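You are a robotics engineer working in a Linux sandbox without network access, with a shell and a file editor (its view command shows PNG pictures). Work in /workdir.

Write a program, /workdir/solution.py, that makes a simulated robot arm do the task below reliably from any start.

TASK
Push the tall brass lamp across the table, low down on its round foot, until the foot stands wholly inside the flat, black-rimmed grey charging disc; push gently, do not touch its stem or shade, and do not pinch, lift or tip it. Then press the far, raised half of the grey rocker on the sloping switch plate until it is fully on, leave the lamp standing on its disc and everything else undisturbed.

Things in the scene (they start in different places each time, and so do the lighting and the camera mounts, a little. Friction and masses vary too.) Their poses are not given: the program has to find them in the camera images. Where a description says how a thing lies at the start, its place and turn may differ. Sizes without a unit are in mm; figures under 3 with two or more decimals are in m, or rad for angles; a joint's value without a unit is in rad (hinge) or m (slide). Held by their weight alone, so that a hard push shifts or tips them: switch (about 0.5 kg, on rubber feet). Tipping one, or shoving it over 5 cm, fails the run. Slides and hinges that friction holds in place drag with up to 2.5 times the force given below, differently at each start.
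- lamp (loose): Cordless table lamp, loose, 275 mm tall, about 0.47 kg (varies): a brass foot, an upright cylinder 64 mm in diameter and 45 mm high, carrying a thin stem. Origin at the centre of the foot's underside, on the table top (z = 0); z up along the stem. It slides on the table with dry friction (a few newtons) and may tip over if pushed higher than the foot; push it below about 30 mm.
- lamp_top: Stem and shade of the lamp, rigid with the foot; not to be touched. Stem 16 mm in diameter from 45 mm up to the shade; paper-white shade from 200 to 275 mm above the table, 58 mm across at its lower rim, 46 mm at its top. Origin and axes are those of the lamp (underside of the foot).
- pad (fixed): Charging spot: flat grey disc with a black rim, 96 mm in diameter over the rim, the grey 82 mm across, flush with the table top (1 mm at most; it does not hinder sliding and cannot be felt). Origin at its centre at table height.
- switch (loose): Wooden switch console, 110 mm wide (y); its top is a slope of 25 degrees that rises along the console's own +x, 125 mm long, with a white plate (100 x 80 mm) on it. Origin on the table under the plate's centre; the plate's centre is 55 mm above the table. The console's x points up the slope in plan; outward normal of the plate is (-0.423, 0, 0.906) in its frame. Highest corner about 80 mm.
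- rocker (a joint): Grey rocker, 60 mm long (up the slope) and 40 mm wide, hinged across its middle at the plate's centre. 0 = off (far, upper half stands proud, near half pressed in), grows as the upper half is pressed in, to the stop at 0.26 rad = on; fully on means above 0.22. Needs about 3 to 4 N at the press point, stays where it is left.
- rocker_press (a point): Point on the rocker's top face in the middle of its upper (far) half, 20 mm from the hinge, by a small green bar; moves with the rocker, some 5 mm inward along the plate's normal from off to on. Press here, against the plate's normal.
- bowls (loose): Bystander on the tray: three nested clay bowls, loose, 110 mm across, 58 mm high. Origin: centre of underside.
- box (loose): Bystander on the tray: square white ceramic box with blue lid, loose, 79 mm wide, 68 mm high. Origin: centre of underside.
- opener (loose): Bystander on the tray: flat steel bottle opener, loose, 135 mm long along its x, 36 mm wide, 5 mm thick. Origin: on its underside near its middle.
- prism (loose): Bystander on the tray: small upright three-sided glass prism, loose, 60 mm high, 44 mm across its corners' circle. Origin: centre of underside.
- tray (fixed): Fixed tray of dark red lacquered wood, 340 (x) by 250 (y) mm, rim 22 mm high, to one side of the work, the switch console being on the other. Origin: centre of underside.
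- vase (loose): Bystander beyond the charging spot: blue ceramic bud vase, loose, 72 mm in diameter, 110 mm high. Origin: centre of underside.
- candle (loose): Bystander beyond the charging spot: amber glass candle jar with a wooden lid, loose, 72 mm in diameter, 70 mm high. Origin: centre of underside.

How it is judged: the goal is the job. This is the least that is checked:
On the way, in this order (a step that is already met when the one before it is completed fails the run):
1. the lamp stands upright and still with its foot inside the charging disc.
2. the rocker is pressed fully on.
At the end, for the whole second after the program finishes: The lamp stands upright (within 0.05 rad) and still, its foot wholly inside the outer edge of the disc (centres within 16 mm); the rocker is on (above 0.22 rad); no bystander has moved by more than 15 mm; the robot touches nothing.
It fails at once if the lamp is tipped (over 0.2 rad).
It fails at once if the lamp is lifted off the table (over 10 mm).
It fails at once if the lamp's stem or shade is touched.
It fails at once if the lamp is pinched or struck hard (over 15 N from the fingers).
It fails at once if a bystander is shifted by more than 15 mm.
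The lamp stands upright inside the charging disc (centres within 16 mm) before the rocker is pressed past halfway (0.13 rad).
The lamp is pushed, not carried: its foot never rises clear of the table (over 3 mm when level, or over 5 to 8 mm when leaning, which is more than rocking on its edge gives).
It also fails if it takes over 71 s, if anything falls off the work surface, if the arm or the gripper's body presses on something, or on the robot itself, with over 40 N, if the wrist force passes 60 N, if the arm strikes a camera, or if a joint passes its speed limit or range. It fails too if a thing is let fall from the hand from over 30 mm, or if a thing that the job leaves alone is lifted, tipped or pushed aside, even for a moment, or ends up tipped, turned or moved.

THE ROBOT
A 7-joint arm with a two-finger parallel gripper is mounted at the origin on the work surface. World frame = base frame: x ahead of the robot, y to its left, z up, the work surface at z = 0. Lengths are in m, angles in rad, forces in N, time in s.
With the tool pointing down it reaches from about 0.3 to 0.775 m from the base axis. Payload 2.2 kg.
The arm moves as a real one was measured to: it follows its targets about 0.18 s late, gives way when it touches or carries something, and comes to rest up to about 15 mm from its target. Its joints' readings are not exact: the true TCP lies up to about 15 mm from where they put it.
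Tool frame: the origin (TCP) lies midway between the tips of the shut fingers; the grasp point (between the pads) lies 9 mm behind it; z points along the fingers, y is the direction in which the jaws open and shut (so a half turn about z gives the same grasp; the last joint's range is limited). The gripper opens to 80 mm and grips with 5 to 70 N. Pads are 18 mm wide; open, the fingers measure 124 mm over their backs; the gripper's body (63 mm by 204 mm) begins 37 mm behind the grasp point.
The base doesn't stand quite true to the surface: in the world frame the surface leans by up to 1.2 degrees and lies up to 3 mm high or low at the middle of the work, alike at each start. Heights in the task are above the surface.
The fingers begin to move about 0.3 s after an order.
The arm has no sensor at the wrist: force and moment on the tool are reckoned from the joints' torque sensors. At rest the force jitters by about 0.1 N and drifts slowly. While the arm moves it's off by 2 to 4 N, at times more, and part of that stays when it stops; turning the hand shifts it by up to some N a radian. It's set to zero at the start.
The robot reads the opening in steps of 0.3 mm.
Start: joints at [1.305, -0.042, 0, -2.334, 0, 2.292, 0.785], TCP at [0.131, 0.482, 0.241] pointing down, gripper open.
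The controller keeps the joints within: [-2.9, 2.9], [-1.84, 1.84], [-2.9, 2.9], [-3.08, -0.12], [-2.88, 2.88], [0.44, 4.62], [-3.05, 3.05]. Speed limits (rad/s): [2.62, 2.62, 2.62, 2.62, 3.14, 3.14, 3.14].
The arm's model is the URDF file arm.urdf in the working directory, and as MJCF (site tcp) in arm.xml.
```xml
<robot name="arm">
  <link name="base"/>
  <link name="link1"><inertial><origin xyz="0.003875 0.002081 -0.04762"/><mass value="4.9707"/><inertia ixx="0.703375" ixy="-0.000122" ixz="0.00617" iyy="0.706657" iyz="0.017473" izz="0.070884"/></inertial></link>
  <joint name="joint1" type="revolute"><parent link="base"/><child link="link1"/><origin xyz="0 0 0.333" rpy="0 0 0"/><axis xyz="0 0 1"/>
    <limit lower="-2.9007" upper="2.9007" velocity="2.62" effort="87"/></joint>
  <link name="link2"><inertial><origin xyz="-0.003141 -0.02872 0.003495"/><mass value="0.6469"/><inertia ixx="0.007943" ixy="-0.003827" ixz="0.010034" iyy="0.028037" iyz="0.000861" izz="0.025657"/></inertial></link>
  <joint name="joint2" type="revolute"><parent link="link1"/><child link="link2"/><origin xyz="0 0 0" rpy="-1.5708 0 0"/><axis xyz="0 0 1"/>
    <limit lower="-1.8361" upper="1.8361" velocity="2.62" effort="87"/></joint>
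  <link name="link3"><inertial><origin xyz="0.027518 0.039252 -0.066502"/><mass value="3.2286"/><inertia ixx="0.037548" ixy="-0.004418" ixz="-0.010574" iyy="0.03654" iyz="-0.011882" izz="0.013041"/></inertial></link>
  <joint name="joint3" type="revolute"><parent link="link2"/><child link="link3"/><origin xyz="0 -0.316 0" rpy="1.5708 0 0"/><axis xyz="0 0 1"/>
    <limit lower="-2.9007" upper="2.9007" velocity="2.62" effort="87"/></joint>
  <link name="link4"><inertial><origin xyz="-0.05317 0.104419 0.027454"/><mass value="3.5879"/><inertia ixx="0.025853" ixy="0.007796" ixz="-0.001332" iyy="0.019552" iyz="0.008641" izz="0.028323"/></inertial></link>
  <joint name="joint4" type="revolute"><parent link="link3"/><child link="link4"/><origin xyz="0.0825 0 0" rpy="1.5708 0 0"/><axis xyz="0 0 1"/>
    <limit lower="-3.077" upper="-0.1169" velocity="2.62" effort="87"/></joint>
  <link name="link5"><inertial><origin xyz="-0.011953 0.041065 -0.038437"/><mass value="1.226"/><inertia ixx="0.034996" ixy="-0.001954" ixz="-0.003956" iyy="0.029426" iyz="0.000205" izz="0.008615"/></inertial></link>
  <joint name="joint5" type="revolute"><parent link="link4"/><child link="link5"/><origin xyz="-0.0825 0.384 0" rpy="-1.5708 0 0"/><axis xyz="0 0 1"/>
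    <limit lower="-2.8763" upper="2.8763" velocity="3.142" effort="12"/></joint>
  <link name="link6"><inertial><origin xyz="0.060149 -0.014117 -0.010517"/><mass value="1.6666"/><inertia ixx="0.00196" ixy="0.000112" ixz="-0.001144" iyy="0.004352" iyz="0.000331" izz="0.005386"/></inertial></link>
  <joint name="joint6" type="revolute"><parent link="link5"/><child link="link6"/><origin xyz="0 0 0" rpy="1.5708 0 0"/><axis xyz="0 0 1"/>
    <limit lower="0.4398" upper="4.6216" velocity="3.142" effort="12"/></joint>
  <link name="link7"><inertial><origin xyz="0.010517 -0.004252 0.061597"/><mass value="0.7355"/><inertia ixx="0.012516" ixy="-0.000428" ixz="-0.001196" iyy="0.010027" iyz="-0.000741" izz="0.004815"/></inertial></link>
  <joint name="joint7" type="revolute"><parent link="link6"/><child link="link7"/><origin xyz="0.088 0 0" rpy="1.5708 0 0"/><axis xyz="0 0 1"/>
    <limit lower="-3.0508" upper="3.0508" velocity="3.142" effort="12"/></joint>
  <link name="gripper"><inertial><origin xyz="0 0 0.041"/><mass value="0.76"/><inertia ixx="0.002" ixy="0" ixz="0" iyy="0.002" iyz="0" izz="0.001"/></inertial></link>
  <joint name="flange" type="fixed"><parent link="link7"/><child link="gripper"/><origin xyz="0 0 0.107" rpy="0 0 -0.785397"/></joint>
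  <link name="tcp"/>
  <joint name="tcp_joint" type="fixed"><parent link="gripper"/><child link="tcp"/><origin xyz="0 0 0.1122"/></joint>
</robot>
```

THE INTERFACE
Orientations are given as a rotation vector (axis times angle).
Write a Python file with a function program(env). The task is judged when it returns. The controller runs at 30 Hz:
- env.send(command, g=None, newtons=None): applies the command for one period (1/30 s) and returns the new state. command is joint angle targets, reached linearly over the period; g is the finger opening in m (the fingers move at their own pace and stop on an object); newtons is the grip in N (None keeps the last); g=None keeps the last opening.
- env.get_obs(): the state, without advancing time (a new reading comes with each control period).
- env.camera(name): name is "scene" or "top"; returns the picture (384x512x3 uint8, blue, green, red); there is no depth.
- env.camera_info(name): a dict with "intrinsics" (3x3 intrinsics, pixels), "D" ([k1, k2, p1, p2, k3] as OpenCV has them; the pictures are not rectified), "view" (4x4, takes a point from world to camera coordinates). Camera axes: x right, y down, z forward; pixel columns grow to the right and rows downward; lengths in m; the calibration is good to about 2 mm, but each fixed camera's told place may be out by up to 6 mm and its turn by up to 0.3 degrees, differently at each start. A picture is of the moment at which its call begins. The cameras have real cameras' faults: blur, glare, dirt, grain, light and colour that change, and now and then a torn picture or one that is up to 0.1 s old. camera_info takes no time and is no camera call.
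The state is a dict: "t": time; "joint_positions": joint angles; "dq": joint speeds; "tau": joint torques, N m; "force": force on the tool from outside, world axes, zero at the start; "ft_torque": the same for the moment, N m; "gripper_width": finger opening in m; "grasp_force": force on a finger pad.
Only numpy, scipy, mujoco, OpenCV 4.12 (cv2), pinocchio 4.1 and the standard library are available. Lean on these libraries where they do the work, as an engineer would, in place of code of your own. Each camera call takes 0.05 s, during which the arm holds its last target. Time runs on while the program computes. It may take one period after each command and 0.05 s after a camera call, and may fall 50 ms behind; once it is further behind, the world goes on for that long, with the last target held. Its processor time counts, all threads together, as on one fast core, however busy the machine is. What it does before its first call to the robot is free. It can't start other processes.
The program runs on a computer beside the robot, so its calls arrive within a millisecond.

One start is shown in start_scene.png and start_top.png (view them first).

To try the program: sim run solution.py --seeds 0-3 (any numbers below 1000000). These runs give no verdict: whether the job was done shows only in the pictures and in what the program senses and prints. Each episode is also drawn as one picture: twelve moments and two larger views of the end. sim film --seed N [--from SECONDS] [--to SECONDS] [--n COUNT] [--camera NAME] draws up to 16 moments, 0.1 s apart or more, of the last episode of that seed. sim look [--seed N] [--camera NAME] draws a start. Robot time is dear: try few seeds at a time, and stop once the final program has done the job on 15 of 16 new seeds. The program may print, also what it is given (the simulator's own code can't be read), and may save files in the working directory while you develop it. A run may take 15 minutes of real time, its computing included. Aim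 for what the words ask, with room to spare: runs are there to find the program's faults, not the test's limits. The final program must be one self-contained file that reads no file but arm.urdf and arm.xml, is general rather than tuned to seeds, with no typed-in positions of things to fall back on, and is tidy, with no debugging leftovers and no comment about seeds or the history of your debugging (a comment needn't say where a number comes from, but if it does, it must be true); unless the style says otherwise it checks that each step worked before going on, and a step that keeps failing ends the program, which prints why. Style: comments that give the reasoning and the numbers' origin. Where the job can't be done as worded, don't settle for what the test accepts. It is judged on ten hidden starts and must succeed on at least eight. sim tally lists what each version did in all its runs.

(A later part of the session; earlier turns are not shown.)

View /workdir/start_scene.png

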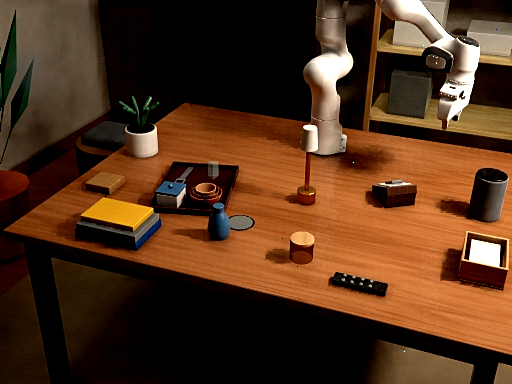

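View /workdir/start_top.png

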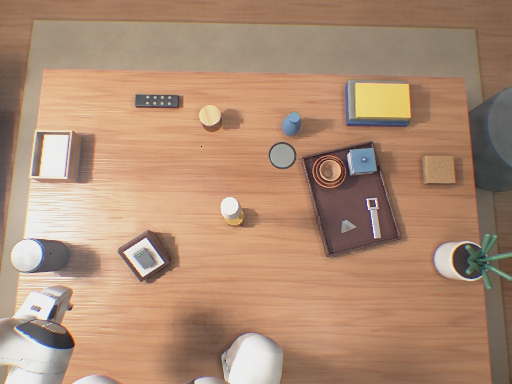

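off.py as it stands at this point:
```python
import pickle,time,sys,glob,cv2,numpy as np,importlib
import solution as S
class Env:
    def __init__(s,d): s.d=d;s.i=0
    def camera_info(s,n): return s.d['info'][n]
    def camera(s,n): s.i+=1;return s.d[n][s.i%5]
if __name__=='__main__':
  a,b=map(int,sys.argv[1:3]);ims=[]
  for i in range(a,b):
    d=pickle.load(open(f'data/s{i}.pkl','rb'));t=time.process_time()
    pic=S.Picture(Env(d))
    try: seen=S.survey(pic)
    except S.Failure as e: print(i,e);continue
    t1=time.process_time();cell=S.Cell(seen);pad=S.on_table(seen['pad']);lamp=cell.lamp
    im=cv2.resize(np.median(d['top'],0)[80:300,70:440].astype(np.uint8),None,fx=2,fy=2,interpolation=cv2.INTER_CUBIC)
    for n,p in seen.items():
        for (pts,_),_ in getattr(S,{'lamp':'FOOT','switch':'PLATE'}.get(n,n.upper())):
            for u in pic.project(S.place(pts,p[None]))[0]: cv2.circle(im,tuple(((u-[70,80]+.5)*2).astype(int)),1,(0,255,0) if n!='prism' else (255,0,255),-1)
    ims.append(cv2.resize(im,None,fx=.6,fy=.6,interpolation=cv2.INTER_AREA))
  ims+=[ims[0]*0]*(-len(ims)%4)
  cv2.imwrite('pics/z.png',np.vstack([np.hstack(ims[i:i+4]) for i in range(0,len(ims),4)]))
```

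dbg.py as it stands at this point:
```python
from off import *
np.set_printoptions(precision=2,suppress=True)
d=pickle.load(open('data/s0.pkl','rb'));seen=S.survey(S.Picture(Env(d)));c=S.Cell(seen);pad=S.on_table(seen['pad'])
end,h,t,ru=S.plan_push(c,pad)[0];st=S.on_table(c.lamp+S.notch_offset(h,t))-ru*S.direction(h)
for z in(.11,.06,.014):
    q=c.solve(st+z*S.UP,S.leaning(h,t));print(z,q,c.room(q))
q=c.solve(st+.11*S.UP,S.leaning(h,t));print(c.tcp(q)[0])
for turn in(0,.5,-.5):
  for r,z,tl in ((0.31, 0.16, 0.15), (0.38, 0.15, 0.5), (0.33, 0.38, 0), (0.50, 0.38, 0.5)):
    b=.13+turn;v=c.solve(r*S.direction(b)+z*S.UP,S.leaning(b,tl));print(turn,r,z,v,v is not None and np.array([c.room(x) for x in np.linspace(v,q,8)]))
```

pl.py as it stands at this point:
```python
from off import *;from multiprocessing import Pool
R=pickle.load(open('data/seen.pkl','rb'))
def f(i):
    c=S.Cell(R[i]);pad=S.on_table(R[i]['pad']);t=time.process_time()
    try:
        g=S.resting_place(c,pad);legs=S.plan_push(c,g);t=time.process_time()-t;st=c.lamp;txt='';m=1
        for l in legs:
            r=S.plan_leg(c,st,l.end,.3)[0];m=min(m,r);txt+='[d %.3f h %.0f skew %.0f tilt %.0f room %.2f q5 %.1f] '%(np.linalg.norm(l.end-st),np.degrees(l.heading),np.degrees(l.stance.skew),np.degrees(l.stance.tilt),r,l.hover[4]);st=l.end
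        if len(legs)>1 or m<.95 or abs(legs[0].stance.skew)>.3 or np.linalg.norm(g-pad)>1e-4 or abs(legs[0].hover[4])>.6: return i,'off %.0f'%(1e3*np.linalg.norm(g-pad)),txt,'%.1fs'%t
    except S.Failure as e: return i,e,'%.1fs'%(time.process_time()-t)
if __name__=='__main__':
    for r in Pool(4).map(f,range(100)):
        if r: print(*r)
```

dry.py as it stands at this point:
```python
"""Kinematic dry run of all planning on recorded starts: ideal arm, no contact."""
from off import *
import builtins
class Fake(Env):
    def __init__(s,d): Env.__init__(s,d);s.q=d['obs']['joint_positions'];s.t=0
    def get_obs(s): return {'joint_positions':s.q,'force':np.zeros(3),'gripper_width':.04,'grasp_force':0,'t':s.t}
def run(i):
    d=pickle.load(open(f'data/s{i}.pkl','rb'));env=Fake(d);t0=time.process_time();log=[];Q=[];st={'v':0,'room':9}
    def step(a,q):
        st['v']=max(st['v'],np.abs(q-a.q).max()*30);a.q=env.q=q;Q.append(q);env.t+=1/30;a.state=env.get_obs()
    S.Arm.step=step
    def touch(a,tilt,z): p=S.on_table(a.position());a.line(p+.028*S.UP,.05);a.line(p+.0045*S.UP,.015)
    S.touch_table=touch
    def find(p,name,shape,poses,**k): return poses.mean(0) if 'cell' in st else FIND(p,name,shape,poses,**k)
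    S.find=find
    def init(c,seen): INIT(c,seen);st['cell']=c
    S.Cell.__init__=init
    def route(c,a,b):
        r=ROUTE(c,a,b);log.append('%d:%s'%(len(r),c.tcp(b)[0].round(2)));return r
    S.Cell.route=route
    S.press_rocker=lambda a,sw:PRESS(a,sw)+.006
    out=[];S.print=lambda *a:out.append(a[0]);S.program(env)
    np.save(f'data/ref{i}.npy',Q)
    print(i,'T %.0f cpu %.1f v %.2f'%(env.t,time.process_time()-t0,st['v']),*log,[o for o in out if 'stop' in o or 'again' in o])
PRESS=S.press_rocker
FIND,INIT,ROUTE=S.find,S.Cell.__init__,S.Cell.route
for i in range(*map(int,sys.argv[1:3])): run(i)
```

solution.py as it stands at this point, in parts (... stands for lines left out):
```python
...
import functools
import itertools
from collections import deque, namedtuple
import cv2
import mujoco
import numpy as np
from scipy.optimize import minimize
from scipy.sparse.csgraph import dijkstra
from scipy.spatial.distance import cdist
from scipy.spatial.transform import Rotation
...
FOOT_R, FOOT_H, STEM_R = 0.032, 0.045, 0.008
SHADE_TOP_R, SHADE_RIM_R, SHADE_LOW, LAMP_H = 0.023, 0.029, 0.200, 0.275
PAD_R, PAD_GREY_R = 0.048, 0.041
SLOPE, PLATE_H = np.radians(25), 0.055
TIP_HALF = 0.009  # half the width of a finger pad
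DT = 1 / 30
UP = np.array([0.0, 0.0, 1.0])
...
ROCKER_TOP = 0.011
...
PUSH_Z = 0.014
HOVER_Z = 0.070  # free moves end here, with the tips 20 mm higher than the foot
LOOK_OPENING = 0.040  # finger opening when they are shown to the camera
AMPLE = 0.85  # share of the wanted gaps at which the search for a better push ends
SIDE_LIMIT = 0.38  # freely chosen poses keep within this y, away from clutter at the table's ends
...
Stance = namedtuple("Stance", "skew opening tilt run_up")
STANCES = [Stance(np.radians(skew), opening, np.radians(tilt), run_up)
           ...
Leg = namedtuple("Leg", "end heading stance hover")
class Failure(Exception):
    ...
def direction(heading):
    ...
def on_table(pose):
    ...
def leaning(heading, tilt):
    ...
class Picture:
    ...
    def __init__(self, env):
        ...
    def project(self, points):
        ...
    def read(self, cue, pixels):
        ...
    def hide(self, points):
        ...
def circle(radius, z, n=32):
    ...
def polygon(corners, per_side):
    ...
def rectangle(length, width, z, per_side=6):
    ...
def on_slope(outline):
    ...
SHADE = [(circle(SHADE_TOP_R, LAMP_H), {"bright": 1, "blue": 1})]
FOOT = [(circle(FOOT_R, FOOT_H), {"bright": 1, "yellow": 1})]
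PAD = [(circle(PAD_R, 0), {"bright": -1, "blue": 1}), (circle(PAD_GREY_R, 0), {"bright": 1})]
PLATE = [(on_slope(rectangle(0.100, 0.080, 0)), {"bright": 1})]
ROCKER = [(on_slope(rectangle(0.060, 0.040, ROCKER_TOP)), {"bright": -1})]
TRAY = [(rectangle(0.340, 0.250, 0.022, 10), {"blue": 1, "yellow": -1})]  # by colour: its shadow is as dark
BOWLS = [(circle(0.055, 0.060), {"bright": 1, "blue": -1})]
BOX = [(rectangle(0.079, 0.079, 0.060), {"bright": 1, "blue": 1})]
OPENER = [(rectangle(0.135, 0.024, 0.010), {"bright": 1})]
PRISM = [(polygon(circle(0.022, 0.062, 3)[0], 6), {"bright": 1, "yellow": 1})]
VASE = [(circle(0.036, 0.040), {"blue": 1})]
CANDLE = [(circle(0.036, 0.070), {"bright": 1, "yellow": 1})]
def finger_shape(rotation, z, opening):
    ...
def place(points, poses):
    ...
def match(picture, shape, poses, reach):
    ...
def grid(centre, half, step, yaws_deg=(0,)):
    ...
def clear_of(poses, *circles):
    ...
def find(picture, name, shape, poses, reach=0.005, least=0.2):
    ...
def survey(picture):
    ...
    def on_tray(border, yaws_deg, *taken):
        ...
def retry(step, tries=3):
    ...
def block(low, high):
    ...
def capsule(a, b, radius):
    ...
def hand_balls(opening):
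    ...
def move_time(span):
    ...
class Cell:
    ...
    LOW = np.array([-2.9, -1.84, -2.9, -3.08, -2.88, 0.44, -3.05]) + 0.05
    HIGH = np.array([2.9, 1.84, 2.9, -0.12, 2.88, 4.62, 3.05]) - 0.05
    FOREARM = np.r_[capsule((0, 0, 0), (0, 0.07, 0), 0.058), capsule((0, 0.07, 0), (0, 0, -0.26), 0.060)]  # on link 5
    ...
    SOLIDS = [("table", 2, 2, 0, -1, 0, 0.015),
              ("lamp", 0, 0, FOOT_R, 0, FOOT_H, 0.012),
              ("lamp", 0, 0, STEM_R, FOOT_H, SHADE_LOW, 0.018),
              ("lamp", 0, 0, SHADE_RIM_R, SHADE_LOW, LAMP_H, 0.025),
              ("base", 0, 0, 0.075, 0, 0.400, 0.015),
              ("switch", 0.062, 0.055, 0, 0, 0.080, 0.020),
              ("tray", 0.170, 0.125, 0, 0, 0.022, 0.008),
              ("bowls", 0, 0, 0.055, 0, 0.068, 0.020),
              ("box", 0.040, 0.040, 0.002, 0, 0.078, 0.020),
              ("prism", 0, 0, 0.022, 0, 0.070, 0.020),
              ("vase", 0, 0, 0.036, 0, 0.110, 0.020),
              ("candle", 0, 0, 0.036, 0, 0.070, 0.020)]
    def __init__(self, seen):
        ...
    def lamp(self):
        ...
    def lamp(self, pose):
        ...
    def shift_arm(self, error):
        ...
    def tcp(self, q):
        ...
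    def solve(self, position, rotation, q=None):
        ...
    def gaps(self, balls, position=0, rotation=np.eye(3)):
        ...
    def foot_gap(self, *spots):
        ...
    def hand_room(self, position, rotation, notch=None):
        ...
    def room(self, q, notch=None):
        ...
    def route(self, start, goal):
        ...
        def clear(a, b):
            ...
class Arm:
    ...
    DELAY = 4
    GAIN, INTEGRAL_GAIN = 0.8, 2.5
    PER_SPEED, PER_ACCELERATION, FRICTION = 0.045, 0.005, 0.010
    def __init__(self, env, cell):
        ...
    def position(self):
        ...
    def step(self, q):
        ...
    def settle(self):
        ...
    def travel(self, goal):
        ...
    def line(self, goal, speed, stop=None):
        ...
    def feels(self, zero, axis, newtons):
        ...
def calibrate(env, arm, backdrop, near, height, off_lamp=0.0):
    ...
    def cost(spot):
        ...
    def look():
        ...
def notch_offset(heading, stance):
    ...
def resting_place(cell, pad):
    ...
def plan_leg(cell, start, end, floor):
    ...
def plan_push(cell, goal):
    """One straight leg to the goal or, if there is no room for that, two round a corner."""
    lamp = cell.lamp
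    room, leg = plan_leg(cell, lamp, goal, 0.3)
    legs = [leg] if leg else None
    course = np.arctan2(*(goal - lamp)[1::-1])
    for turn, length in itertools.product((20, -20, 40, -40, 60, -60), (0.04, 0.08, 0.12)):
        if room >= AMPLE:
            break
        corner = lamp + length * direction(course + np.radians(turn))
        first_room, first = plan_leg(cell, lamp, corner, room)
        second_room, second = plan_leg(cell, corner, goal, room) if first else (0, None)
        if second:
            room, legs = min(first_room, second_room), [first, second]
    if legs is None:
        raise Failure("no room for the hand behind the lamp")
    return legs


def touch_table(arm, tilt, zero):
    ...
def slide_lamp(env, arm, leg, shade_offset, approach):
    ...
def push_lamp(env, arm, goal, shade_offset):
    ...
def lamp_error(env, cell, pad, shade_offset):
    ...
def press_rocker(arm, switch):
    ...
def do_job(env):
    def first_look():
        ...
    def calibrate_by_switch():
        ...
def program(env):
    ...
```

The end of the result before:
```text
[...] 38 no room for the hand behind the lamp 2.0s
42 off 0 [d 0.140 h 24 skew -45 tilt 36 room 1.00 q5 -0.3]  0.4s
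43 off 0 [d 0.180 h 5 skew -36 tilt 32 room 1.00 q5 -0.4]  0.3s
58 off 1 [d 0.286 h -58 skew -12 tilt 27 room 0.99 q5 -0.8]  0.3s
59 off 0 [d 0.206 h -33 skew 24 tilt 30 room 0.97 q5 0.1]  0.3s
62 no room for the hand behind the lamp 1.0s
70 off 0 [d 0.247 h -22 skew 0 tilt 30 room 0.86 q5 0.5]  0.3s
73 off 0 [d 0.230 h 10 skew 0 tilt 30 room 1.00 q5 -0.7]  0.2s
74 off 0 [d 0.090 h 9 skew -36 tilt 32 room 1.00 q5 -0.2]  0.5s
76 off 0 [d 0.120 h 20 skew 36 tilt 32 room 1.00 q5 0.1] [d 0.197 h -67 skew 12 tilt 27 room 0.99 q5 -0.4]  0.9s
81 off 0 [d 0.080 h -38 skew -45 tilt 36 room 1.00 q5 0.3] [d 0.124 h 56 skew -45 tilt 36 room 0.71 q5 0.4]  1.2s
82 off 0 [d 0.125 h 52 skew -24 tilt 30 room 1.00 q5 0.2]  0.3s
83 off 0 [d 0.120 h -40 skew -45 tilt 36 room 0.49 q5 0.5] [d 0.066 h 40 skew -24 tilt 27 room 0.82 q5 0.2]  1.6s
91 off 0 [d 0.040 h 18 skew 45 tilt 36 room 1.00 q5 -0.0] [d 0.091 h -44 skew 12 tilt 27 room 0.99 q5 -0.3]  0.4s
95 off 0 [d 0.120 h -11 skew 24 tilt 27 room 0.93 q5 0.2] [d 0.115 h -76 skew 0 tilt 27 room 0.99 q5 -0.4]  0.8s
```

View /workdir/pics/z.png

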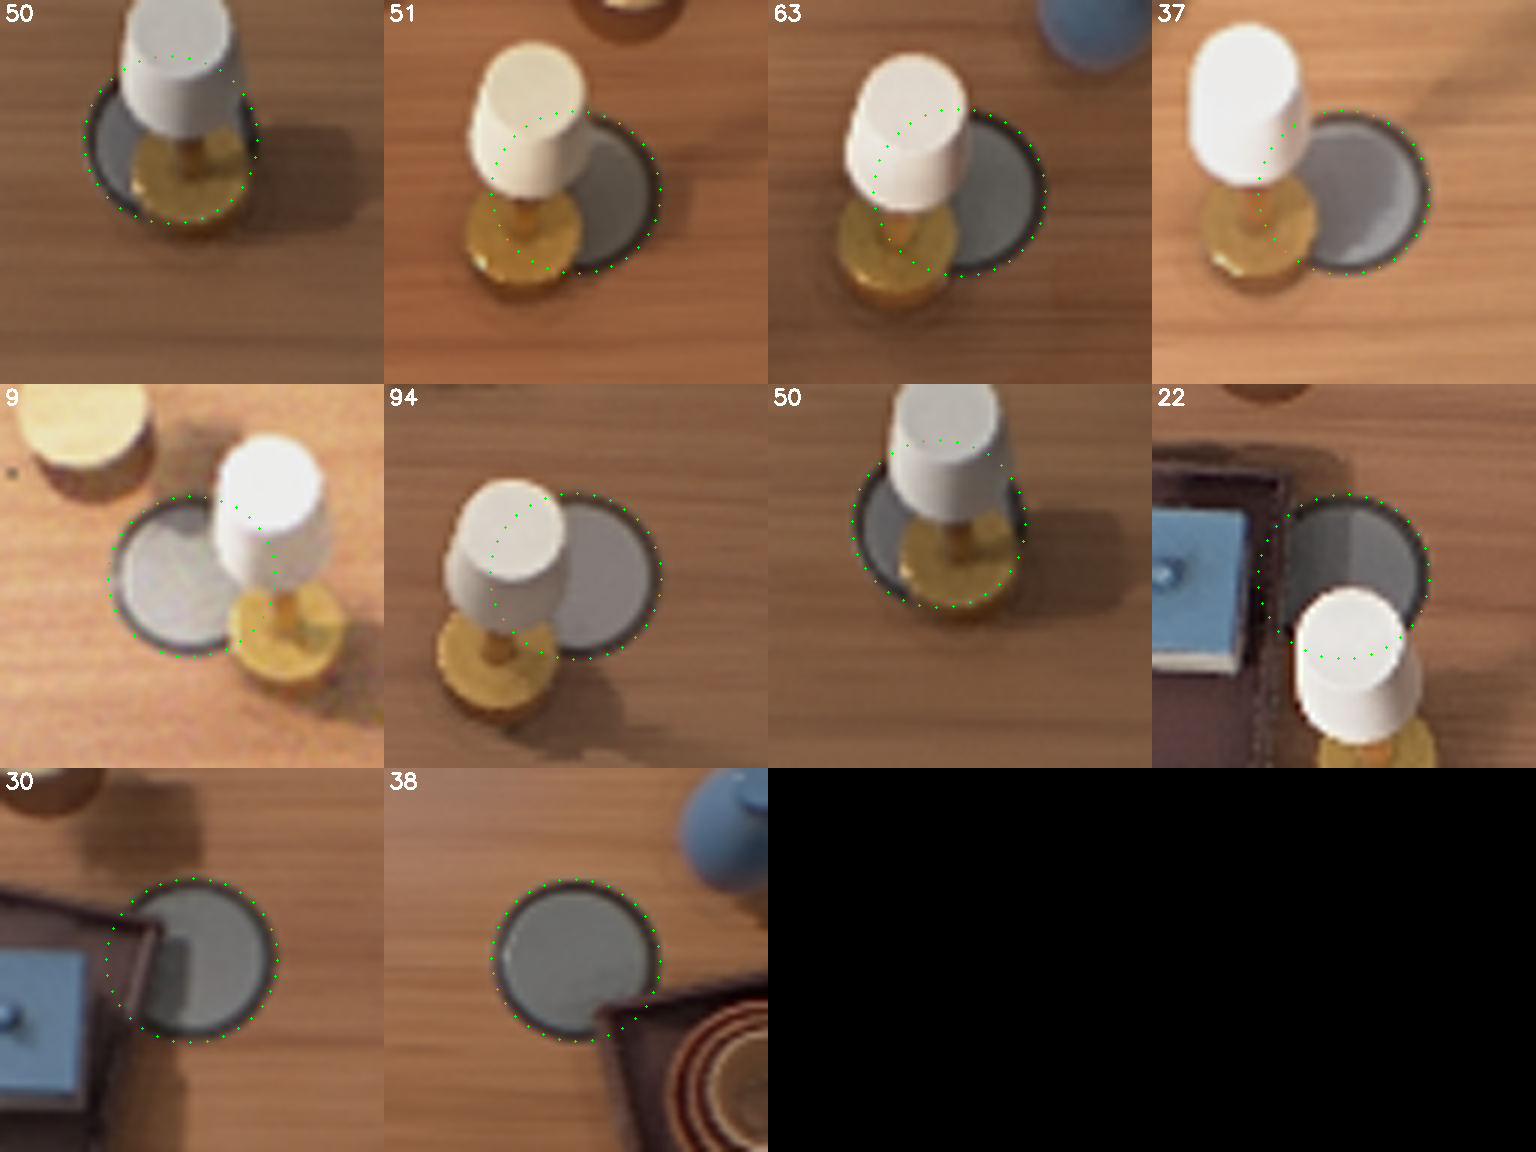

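```bash
cd /workdir; export OMP_NUM_THREADS=1; cat > dbg.py <<'E'
from off import *
np.set_printoptions(precision=3,suppress=True,linewidth=170)
R=pickle.load(open('data/seen.pkl','rb'));ims=[]
for i in(28,38,62,83):
    s=R[i];c=S.Cell(s);print(i,{k:v for k,v in s.items() if k not in('shade','vase','candle')})
    for st in(S.STANCES[1],S.STANCES[-1]):
      out=[]
      for h in range(-90,91,15):
        hh=np.radians(h);p=S.on_table(c.lamp+S.notch_offset(hh,st))-st.run_up*S.direction(hh)+.008*S.UP;Rr=S.leaning(hh,st.tilt)
        f,r=(c.gaps(b,p,Rr) for b in S.hand_balls(st.opening));f[:2]=9;g=np.minimum(f,r);k=(g/c.wanted).argmin();q=c.solve(p+.062*S.UP,Rr)
        out.append('%d:%s%.0f%s'%(h,c.SOLIDS[k][0][:3],g[k]*1e3,'' if q is not None else '!'))
      print(*out)
    d=pickle.load(open(f'data/s{i}.pkl','rb'));ims.append(cv2.resize(np.median(d['top'],0)[100:290,130:380].astype(np.uint8),None,fx=3,fy=3,interpolation=cv2.INTER_CUBIC))
cv2.imwrite('pics/z.png',np.vstack([np.hstack(ims[:2]),np.hstack(ims[2:])]))
E
python3 dbg.py
```

View /workdir/pics/z.png

```text
28 {'lamp': array([0.43 , 0.155, 0.   ]), 'pad': array([ 0.62 , -0.028,  0.   ]), 'switch': array([ 0.421,  0.277, -0.058]), 'tray': array([ 0.442, -0.389,  0.106]), 'bowls': array([ 0.523, -0.334,  0.   ]), 'box': array([ 0.533, -0.455,  0.151]), 'prism': array([ 0.363, -0.323,  0.823])}
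-90:swi0! -75:swi0! -60:swi0! -45:swi0 -30:swi0 -15:swi0 0:swi0 15:swi0 30:swi13 45:lam20 60:lam20 75:lam20 90:lam20
-90:swi-9! -75:swi-9! -60:swi-9! -45:swi-7 -30:swi0 -15:swi0 0:swi0 15:swi0 30:swi14 45:lam21 60:lam21 75:lam21 90:lam21
38 {'lamp': array([ 0.423, -0.067,  0.   ]), 'pad': array([ 0.67 , -0.089,  0.   ]), 'switch': array([0.365, 0.4  , 0.016]), 'tray': array([ 0.5  , -0.254,  0.224]), 'bowls': array([ 0.576, -0.186,  0.   ]), 'box': array([ 0.606, -0.296,  0.104]), 'prism': array([ 0.405, -0.236,  1.776])}
-90:lam20! -75:lam20 -60:lam20 -45:lam20 -30:lam20 -15:lam20 0:tra13 15:tra13 30:pri14 45:pri0 60:tra4 75:tra1 90:bow0
-90:lam21 -75:lam21 -60:lam21 -45:lam21 -30:lam21 -15:lam21 0:tra5 15:tra5 30:tra5 45:pri0 60:tra1 75:tra1 90:bow0
62 {'lamp': array([ 0.582, -0.063,  0.   ]), 'pad': array([0.646, 0.083, 0.   ]), 'switch': array([0.416, 0.441, 0.266]), 'tray': array([ 0.419, -0.252,  0.028]), 'bowls': array([ 0.51 , -0.203,  0.   ]), 'box': array([ 0.52 , -0.318,  1.426]), 'prism': array([ 0.317, -0.198,  0.643])}
-90:lam20 -75:lam20 -60:lam20 -45:lam20 -30:bow18 -15:bow0 0:bow0 15:bow0 30:tra0 45:tra0 60:tra0 75:tra0 90:tra0
-90:lam21 -75:lam21 -60:lam21 -45:lam21 -30:bow19 -15:bow0 0:bow0 15:bow0 30:tra0 45:tra0 60:tra0 75:bow0 90:bow0
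83 {'lamp': array([ 0.498, -0.113,  0.   ]), 'pad': array([ 0.647, -0.043,  0.   ]), 'switch': array([ 0.427, -0.242, -0.119]), 'tray': array([ 0.478,  0.422, -0.097]), 'bowls': array([0.575, 0.467, 0.   ]), 'box': array([0.571, 0.349, 1.266]), 'prism': array([0.401, 0.477, 0.406])}
-90:lam20 -75:lam20 -60:lam20 -45:swi26 -30:swi4 -15:swi0 0:swi0 15:swi0 30:swi0 45:swi0 60:swi0 75:swi0 90:swi0
-90:lam21! -75:lam21 -60:lam21 -45:swi27 -30:swi4 -15:swi0 0:swi0 15:swi0 30:swi-9 45:swi-9 60:swi-9 75:swi-9 90:swi-8
```

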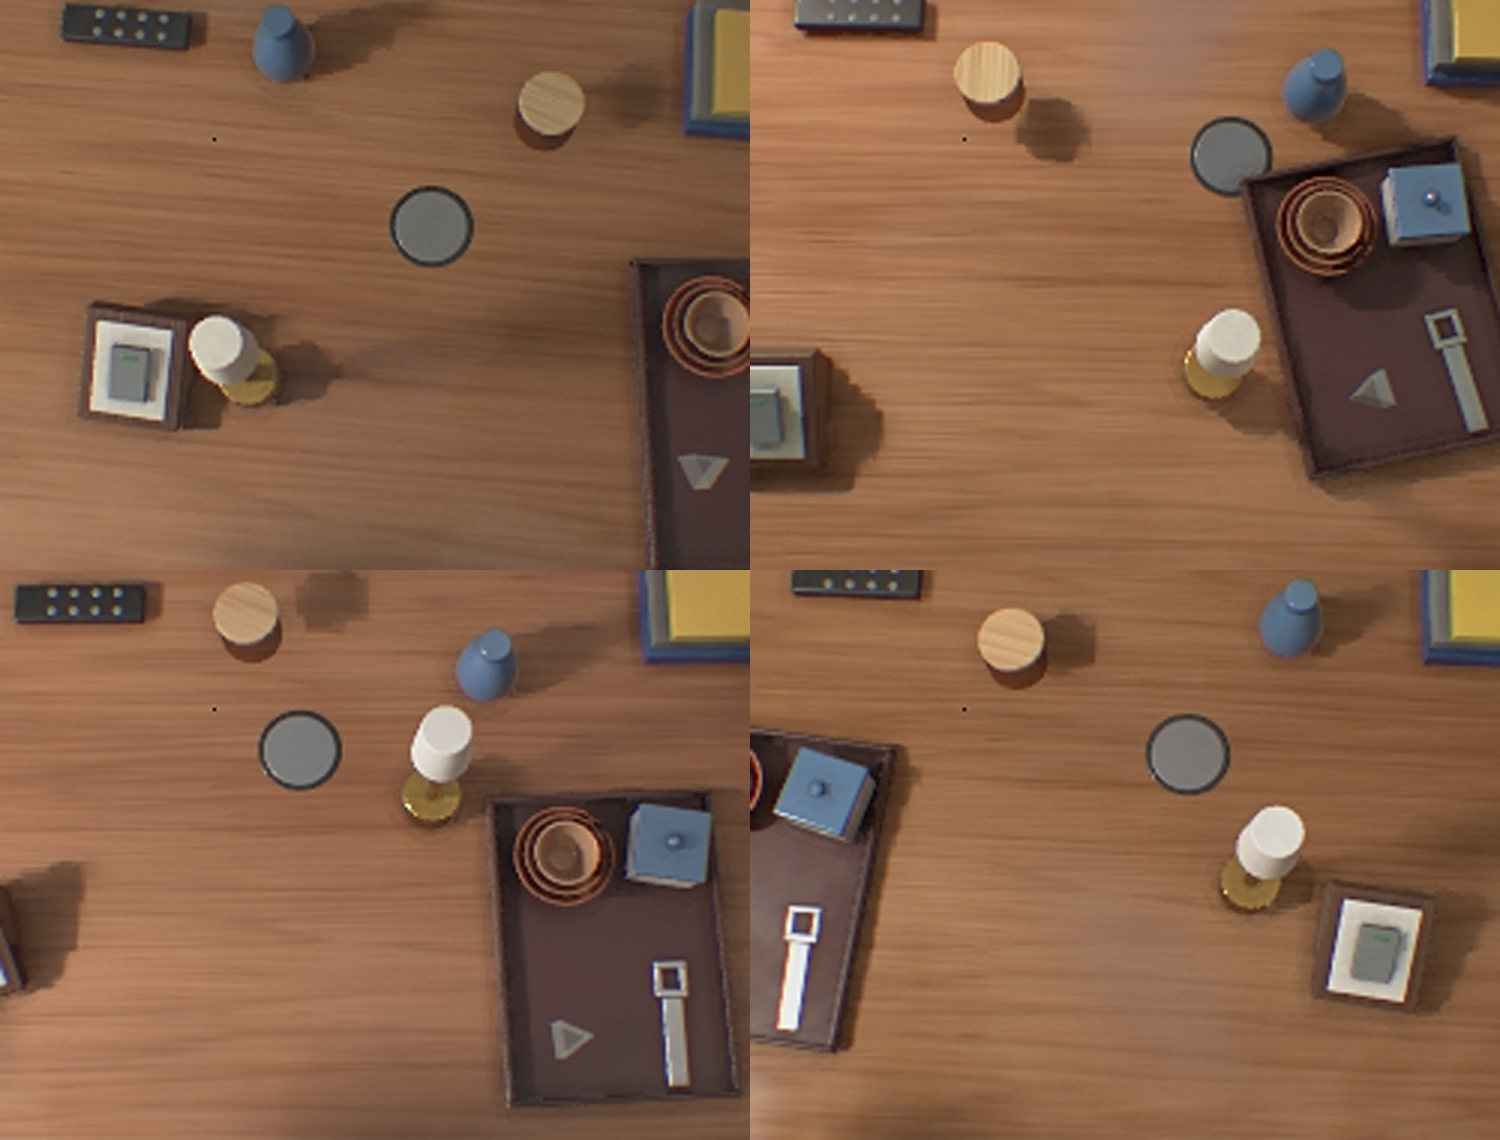

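```bash
cd /workdir; export OMP_NUM_THREADS=1; python3 - <<'E'
s=open('solution.py').read()
a=s.index('    for turn, length in itertools.product((20');b=s.index('        first_room, first')
s=s[:a]+'''    corners = [lamp + length * direction(course + np.radians(turn))
               for turn in range(-66, 67, 12) for length in (0.04, 0.08, 0.13, 0.20)]
    for corner in sorted(corners, key=lambda p: np.linalg.norm(p - lamp) + np.linalg.norm(goal - p)):
        if room >= AMPLE:
            break
'''+s[b:]
open('solution.py','w').write(s)
s=open('dry.py').read()
s=s.replace("t0=time.process_time();","t0=time.process_time();S.Picture.__init__=PIC0;S.survey=lambda p:SEEN[i];").replace("PRESS=S","SEEN=pickle.load(open('data/seen.pkl','rb'));PINIT=S.Picture.__init__\ndef PIC0(p,env): PINIT(p,env);env.t+=.25\nPRESS=S").replace("'stop' in o or","'stopped' in o or").replace("log.append('%d:%s'%(len(r),c.tcp(b)[0].round(2)))","log.append('%d'%len(r))")
open('dry.py','w').write(s)
E
python3 pl.py | grep -E '\] \[|room for|covers'; for k in 0 25 50 75; do python3 dry.py $k $((k+25)) > d$k.log & done; wait; cat d0.log d25.log d50.log d75.log | awk '$3>44 || /stopped/'
```

```text
12 off 0 [d 0.040 h -15 skew 36 tilt 32 room 1.00 q5 0.2] [d 0.155 h -74 skew 0 tilt 27 room 0.99 q5 -0.4]  0.8s
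20 off 0 [d 0.200 h -49 skew -24 tilt 30 room 1.00 q5 0.2] [d 0.028 h -68 skew 12 tilt 30 room 1.00 q5 -0.4]  1.3s
28 off 0 [d 0.200 h 43 skew 45 tilt 36 room 0.56 q5 -0.5] [d 0.177 h -93 skew 0 tilt 27 room 0.99 q5 -0.3]  1.7s
30 off 14 [d 0.040 h 40 skew 0 tilt 30 room 1.00 q5 -0.2] [d 0.236 h 57 skew 24 tilt 30 room 1.00 q5 -0.0]  1.0s
38 no room for the hand behind the lamp 4.0s
62 off 0 [d 0.040 h -32 skew -45 tilt 36 room 0.65 q5 0.3] [d 0.140 h 44 skew -36 tilt 32 room 0.38 q5 0.1]  1.3s
76 off 0 [d 0.130 h 22 skew 36 tilt 32 room 1.00 q5 0.0] [d 0.197 h -58 skew 24 tilt 27 room 0.99 q5 -0.4]  1.7s
81 off 0 [d 0.080 h -32 skew -45 tilt 36 room 0.72 q5 0.3] [d 0.116 h 56 skew -45 tilt 36 room 0.75 q5 0.4]  2.4s
83 off 0 [d 0.130 h -50 skew -45 tilt 36 room 1.00 q5 0.3] [d 0.083 h 41 skew -36 tilt 32 room 0.59 q5 0.2]  3.0s
91 off 0 [d 0.040 h 16 skew 45 tilt 36 room 1.00 q5 0.0] [d 0.090 h -43 skew 12 tilt 27 room 0.99 q5 -0.3]  0.7s
95 off 0 [d 0.130 h -13 skew 24 tilt 27 room 0.85 q5 0.2] [d 0.104 h -77 skew 0 tilt 30 room 1.00 q5 -0.4]  1.3s
12 T 55 cpu 4.0 v 1.27 2 2 2 3 2 []
20 T 51 cpu 3.9 v 1.30 1 2 1 2 2 []
28 T 61 cpu 5.7 v 1.29 1 3 2 2 2 []
30 T 51 cpu 2.7 v 1.29 1 2 1 1 1 []
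38 T 3 cpu 4.2 v 1.30 1 ['stopped: no room for the hand behind the lamp']
45 T 3 cpu 3.4 v 1.29 1 ['stopped: no clear route for the arm']
58 T 46 cpu 3.5 v 1.29 2 3 1 2 []
62 T 52 cpu 4.6 v 1.28 1 2 2 2 2 []
76 T 60 cpu 5.7 v 1.29 2 3 2 2 2 []
81 T 52 cpu 5.0 v 1.30 1 3 2 2 2 []
83 T 51 cpu 6.0 v 1.29 1 2 2 1 1 []
87 T 49 cpu 3.8 v 1.29 1 3 2 2 []
91 T 51 cpu 4.1 v 1.27 2 3 2 2 2 []
92 T 48 cpu 3.4 v 1.28 1 3 2 2 []
95 T 57 cpu 4.7 v 1.30 2 2 2 2 2 []
```

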